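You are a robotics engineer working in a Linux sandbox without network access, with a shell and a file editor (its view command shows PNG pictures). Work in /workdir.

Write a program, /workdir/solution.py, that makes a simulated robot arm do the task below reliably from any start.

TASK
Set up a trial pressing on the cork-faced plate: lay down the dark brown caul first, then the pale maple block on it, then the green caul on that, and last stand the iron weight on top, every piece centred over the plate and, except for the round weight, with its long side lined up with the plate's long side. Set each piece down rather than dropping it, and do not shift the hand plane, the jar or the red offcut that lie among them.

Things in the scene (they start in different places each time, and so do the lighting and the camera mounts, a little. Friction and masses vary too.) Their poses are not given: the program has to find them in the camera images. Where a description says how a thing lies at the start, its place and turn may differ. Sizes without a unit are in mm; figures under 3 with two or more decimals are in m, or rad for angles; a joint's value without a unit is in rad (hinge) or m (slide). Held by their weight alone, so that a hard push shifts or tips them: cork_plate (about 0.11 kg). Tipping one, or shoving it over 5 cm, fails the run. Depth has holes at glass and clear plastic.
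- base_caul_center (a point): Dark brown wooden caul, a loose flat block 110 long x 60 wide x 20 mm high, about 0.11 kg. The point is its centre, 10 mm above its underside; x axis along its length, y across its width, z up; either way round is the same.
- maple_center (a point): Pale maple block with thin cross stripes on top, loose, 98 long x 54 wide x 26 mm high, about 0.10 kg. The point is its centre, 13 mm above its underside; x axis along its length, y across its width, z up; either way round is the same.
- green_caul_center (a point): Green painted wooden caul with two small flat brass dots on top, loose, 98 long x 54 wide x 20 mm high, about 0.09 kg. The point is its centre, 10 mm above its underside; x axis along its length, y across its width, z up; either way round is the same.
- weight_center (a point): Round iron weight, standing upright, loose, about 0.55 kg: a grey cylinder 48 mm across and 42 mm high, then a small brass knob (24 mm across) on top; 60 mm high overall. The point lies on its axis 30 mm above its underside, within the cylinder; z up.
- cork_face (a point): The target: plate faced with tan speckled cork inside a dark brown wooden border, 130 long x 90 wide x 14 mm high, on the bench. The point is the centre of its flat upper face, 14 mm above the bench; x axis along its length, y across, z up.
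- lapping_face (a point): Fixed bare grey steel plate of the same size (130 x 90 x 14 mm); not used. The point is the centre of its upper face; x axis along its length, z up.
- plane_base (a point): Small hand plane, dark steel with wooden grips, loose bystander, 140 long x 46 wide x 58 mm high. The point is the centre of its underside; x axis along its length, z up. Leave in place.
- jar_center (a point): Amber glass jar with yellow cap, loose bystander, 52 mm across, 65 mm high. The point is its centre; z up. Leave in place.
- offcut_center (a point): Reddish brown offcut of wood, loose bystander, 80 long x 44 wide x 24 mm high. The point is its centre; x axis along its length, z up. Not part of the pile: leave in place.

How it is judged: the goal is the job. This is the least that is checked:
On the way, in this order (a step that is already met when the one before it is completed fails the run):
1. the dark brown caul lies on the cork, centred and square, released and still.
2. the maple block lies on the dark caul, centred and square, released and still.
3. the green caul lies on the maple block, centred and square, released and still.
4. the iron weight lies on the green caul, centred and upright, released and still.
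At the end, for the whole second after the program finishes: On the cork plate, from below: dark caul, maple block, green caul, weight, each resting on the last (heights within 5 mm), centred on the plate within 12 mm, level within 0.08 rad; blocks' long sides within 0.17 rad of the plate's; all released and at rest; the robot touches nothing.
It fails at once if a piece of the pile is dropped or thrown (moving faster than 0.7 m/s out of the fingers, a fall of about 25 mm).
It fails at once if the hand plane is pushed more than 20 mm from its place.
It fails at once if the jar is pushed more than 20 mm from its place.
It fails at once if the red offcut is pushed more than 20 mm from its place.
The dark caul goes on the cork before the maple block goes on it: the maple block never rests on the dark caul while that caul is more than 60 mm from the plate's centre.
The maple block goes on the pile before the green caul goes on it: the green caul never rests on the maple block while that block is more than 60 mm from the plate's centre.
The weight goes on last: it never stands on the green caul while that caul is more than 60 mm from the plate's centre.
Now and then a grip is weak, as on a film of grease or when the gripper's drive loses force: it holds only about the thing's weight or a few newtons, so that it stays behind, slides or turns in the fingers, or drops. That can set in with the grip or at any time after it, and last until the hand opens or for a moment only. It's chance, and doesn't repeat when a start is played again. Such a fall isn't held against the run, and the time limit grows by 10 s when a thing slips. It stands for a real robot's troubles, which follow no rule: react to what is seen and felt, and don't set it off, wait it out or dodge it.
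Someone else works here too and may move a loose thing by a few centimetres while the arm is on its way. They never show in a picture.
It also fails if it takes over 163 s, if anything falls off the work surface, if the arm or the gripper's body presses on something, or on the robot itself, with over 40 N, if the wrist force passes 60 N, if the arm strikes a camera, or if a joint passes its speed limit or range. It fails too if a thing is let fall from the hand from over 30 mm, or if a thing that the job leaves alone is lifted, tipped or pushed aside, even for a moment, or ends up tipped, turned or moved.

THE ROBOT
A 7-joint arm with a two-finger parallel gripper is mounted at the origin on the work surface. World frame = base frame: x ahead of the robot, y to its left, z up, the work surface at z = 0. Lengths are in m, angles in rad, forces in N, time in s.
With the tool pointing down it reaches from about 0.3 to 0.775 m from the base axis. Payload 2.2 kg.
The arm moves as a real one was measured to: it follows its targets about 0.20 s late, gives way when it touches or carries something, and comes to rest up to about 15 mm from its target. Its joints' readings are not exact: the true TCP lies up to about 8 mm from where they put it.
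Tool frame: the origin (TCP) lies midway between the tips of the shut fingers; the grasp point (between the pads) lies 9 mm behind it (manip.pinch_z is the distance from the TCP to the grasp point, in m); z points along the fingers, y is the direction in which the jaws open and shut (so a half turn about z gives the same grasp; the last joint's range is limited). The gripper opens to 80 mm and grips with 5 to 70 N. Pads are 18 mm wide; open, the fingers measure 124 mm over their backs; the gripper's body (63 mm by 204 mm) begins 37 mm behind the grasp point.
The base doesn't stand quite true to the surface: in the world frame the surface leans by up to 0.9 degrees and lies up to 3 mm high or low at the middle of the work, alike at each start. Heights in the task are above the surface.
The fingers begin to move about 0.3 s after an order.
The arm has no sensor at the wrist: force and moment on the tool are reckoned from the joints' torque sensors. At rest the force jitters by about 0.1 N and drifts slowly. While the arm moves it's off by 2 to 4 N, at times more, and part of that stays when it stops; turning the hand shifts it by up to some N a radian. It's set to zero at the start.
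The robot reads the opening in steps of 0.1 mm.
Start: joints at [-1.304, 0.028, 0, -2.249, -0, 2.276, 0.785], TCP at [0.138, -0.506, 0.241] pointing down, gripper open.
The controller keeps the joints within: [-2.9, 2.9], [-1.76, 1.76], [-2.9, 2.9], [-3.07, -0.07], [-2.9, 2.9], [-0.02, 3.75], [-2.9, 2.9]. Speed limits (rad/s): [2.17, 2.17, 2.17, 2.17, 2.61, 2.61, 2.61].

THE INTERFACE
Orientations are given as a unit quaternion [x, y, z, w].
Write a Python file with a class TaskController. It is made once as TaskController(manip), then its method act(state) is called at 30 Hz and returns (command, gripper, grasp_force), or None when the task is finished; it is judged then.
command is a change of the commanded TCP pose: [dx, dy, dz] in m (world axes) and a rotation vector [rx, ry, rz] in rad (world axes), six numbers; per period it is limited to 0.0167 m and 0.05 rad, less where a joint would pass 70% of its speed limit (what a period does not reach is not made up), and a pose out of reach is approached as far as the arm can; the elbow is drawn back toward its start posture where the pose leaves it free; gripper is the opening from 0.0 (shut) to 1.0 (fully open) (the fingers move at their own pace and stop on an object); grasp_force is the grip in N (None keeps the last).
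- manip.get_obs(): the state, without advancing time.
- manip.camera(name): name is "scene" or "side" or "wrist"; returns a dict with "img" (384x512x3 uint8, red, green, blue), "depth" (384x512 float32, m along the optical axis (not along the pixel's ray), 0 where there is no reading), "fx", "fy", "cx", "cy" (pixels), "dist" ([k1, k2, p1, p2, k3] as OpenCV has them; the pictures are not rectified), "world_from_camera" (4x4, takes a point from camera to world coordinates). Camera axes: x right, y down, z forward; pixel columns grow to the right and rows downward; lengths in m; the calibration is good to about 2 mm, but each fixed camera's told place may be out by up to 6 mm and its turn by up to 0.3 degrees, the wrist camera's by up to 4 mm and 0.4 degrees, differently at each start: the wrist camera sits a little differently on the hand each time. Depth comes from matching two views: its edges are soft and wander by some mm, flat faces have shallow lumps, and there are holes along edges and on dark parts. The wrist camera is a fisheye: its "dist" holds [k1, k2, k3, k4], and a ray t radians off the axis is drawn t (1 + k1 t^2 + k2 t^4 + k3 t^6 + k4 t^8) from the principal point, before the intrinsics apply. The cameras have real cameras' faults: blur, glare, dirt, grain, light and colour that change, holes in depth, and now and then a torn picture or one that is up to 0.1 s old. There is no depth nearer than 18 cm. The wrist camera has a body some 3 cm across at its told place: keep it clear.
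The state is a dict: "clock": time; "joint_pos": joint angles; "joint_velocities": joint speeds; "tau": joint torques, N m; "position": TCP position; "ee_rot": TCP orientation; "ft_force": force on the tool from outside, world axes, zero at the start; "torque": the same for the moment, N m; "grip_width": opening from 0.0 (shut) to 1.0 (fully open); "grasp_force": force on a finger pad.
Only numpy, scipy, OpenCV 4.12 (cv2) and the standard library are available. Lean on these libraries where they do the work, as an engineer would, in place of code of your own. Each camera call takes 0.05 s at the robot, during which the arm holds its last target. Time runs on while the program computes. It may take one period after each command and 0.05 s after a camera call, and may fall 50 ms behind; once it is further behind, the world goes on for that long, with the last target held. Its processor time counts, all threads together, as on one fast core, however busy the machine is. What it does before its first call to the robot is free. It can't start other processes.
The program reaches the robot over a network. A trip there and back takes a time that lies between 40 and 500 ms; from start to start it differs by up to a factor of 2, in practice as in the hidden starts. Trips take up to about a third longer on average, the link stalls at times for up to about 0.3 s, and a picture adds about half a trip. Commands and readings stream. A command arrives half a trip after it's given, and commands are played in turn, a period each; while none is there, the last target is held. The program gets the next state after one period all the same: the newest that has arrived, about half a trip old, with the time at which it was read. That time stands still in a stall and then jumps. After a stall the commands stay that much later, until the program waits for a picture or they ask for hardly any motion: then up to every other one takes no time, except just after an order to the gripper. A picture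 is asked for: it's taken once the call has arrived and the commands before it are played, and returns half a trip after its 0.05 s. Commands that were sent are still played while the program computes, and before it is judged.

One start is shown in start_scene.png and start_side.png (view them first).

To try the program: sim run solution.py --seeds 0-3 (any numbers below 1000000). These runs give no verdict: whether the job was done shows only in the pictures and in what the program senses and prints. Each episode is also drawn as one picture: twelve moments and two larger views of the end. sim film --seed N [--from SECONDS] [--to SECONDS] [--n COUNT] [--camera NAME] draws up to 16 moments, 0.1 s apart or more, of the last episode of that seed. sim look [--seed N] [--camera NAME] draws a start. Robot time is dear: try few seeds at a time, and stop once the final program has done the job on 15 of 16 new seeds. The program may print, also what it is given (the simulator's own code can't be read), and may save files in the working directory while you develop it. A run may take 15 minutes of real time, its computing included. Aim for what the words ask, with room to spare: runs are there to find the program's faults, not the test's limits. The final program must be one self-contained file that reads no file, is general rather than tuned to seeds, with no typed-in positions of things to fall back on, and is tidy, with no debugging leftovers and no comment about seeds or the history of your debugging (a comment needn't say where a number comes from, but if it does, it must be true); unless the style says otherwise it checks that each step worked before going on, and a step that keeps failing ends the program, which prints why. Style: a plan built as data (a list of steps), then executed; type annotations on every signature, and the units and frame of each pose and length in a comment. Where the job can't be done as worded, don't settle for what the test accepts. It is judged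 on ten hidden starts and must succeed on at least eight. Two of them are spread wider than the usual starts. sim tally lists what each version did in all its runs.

View /workdir/start_scene.png

View /workdir/start_side.png

```bash
cd /workdir; ls -la; sim --help; sim run --help; sim look --help; sim film --help; nproc; python3 -V
```

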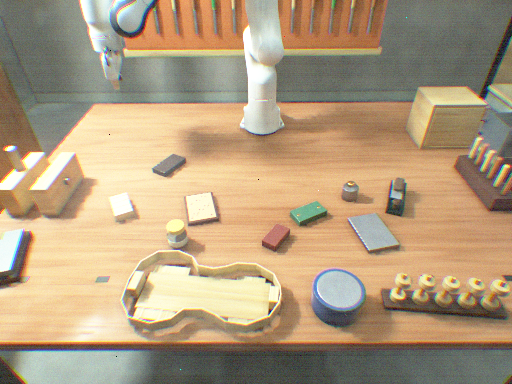

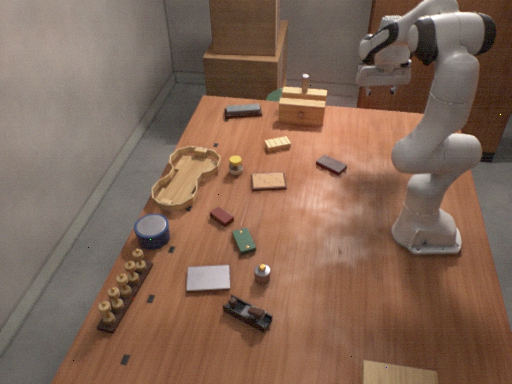

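```text
total 700
drwxr-xr-x  3 agent agent   4096 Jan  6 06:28 .
drwxr-xr-x 23 root  root    4096 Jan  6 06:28 ..
drwxr-xr-x  2 agent agent   4096 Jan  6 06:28 pics
-rw-r--r--  1 agent agent 381801 Jan  1  1970 start_scene.png
-rw-r--r--  1 agent agent 318185 Jan  1  1970 start_side.png
usage: sim [-h] {run,look,film,tally} ...

positional arguments:
  {run,look,film,tally}

options:
  -h, --help            show this help message and exit
usage: sim run [-h] [--seeds SEEDS] [--film] program

positional arguments:
  program

options:
  -h, --help     show this help message and exit
  --seeds SEEDS
  --film
usage: sim look [-h] [--seed SEED] [--camera CAMERA]

options:
  -h, --help       show this help message and exit
  --seed SEED
  --camera CAMERA
usage: sim film [-h] [--seed SEED] [--from START] [--to STOP] [--n N]
                [--camera CAMERA]

options:
  -h, --help       show this help message and exit
  --seed SEED
  --from START
  --to STOP
  --n N
  --camera CAMERA
4
Python 3.13.15
```

```bash
cd /workdir; for s in 1 2 3; do sim look --seed $s; done; sim look --seed 1 --camera wrist; ls pics
mkdir -p data; cat > cap.py <<'E'
import numpy as np, pickle, time, os
class TaskController:
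    def __init__(s, manip):
        s.m=manip; s.n=0
        print([a for a in dir(manip) if not a.startswith('_')], manip.pinch_z)
    def act(s, st):
        print(st)
        d={}
        for c in ('scene','side','wrist'):
            d[c]=[s.m.camera(c) for _ in range(3)]
            print(c,{k:v for k,v in d[c][0].items() if k not in('img','depth')}, s.m.get_obs()['clock'])
        d['st']=st
        k=len(os.listdir('data'))
        pickle.dump(d,open(f'data/cap{k}.pkl','wb'))
        return None
E
time sim run cap.py --seeds 0
```

```text
picture: /workdir/pics/look_1.png
picture: /workdir/pics/look_2.png
picture: /workdir/pics/look_3.png
picture: /workdir/pics/look_4.png
look_1.png
look_2.png
look_3.png
look_4.png
seed 0: ran (2.77 s)
  peaks (forces smoothed over 0.04 s; joint_speed as a share of its limit): {'wrist_N': 0.05, 'joint_speed': 0.0}
  printed:
    ['MotionError', 'camera', 'get_obs', 'pinch_z'] 0.0088
    {'clock': 0.0, 'joint_pos': array([-1.30410152e+00,  2.91982780e-02,  1.50970336e-04, -2.24862451e+00,
           -9.66773005e-08,  2.27618912e+00,  7.85402959e-01]), 'joint_velocities': array([-0.00213549, -0.00091805, -0.00179537,  0.00044421,  0.00134251,
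            0.00378493,  0.00023592]), 'tau': array([-2.53637068e-01, -2.93593945e+01, -2.12643393e-01,  2.09952286e+01,
            4.79619725e-01,  2.29885902e+00,  2.35783561e-02]), 'position': array([ 0.13840497, -0.50629913,  0.24040067]), 'ee_rot': array([ 7.94884766e-01, -6.06759871e-01, -6.47976280e-04, -4.97340156e-04]), 'ft_force': array([0., 0., 0.]), 'torque': array([-0.00170309, -0.00110162, -0.00256172]), 'grasp_force': 0.0, 'grip_width': 1.000136645962733}
    scene {'fx': 347.38800000000003, 'fy': 347.38800000000003, 'cx': 257.088, 'cy': 193.112, 'dist': array([0., 0., 0., 0., 0.]), 'world_from_camera': array([[ 0.01322361,  0.63929908, -0.76884448,  1.30595892],
           [ 0.99987205, -0.00153232,  0.015923  , -0.0197945 ],
           [ 0.00900144, -0.76895666, -0.63923754,  0.71004717],
           [ 0.        ,  0.        ,  0.        ,  1.        ]])} 0.4583
    side {'fx': 472.0, 'fy': 472.0, 'cx': 259.41999999999996, 'cy': 197.34, 'dist': array([0., 0., 0., 0., 0.]), 'world_from_camera': array([[-0.98117663, -0.13567738,  0.13741933,  0.29245335],
           [-0.19298612,  0.66316939, -0.72316161,  1.16328518],
           [ 0.00698438, -0.73606929, -0.67687016,  1.14926364],
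           [ 0.        ,  0.        ,  0.        ,  1.        ]])} 0.9417
    wrist {'fx': 335.44000000000005, 'fy': 335.20000000000005, 'cx': 255.5, 'cy': 191.5, 'dist': array([-0.012,  0.   ,  0.   ,  0.   ]), 'world_from_camera': array([[-9.64473642e-01, -2.46600038e-01, -9.47576622e-02,
             1.45317551e-01],
           [-2.64177438e-01,  9.01559581e-01,  3.42637713e-01,
            -5.84471360e-01],
           [ 9.35205182e-04,  3.55497880e-01, -9.34676619e-01,
             3.33249004e-01],
           [ 0.00000000e+00,  0.00000000e+00,  0.00000000e+00,
             1.00000000e+00]])} 1.425
1 run

real	0m4.142s
user	0m0.025s
sys	0m0.004s
```

```bash
cd /workdir; sim run cap.py --seeds 1-11 | grep -E "^seed"; cat > v.py <<'E'
import pickle,cv2,numpy as np
d=pickle.load(open('data/cap0.pkl','rb'))
rows=[]
for c in ('scene','side','wrist'):
    f=d[c][0]; dep=f['depth']
    dv=cv2.applyColorMap(np.clip((dep-dep[dep>0].min())/(1.5)*255,0,255).astype(np.uint8),cv2.COLORMAP_TURBO); dv[dep==0]=0
    rows.append(np.hstack([f['img'][...,::-1],dv]))
cv2.imwrite('a.png',np.vstack(rows))
ims=[pickle.load(open(f'data/cap{k}.pkl','rb'))['scene'][0]['img'][80:340,:,::-1] for k in range(12)]
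cv2.imwrite('b.png',np.vstack([np.hstack(ims[i*3:i*3+3]) for i in range(4)]))
E
python3 v.py
```

View /workdir/a.png

View /workdir/b.png

```text
seed 1: ran (3.74 s)
seed 2: ran (3.52 s)
seed 3: ran (2.95 s)
seed 4: ran (3.06 s)
seed 5: ran (3.23 s)
seed 6: ran (3.66 s)
seed 7: ran (2.83 s)
seed 8: ran (2.78 s)
seed 9: ran (3.27 s)
seed 10: ran (3.18 s)
seed 11: ran (2.78 s)
```

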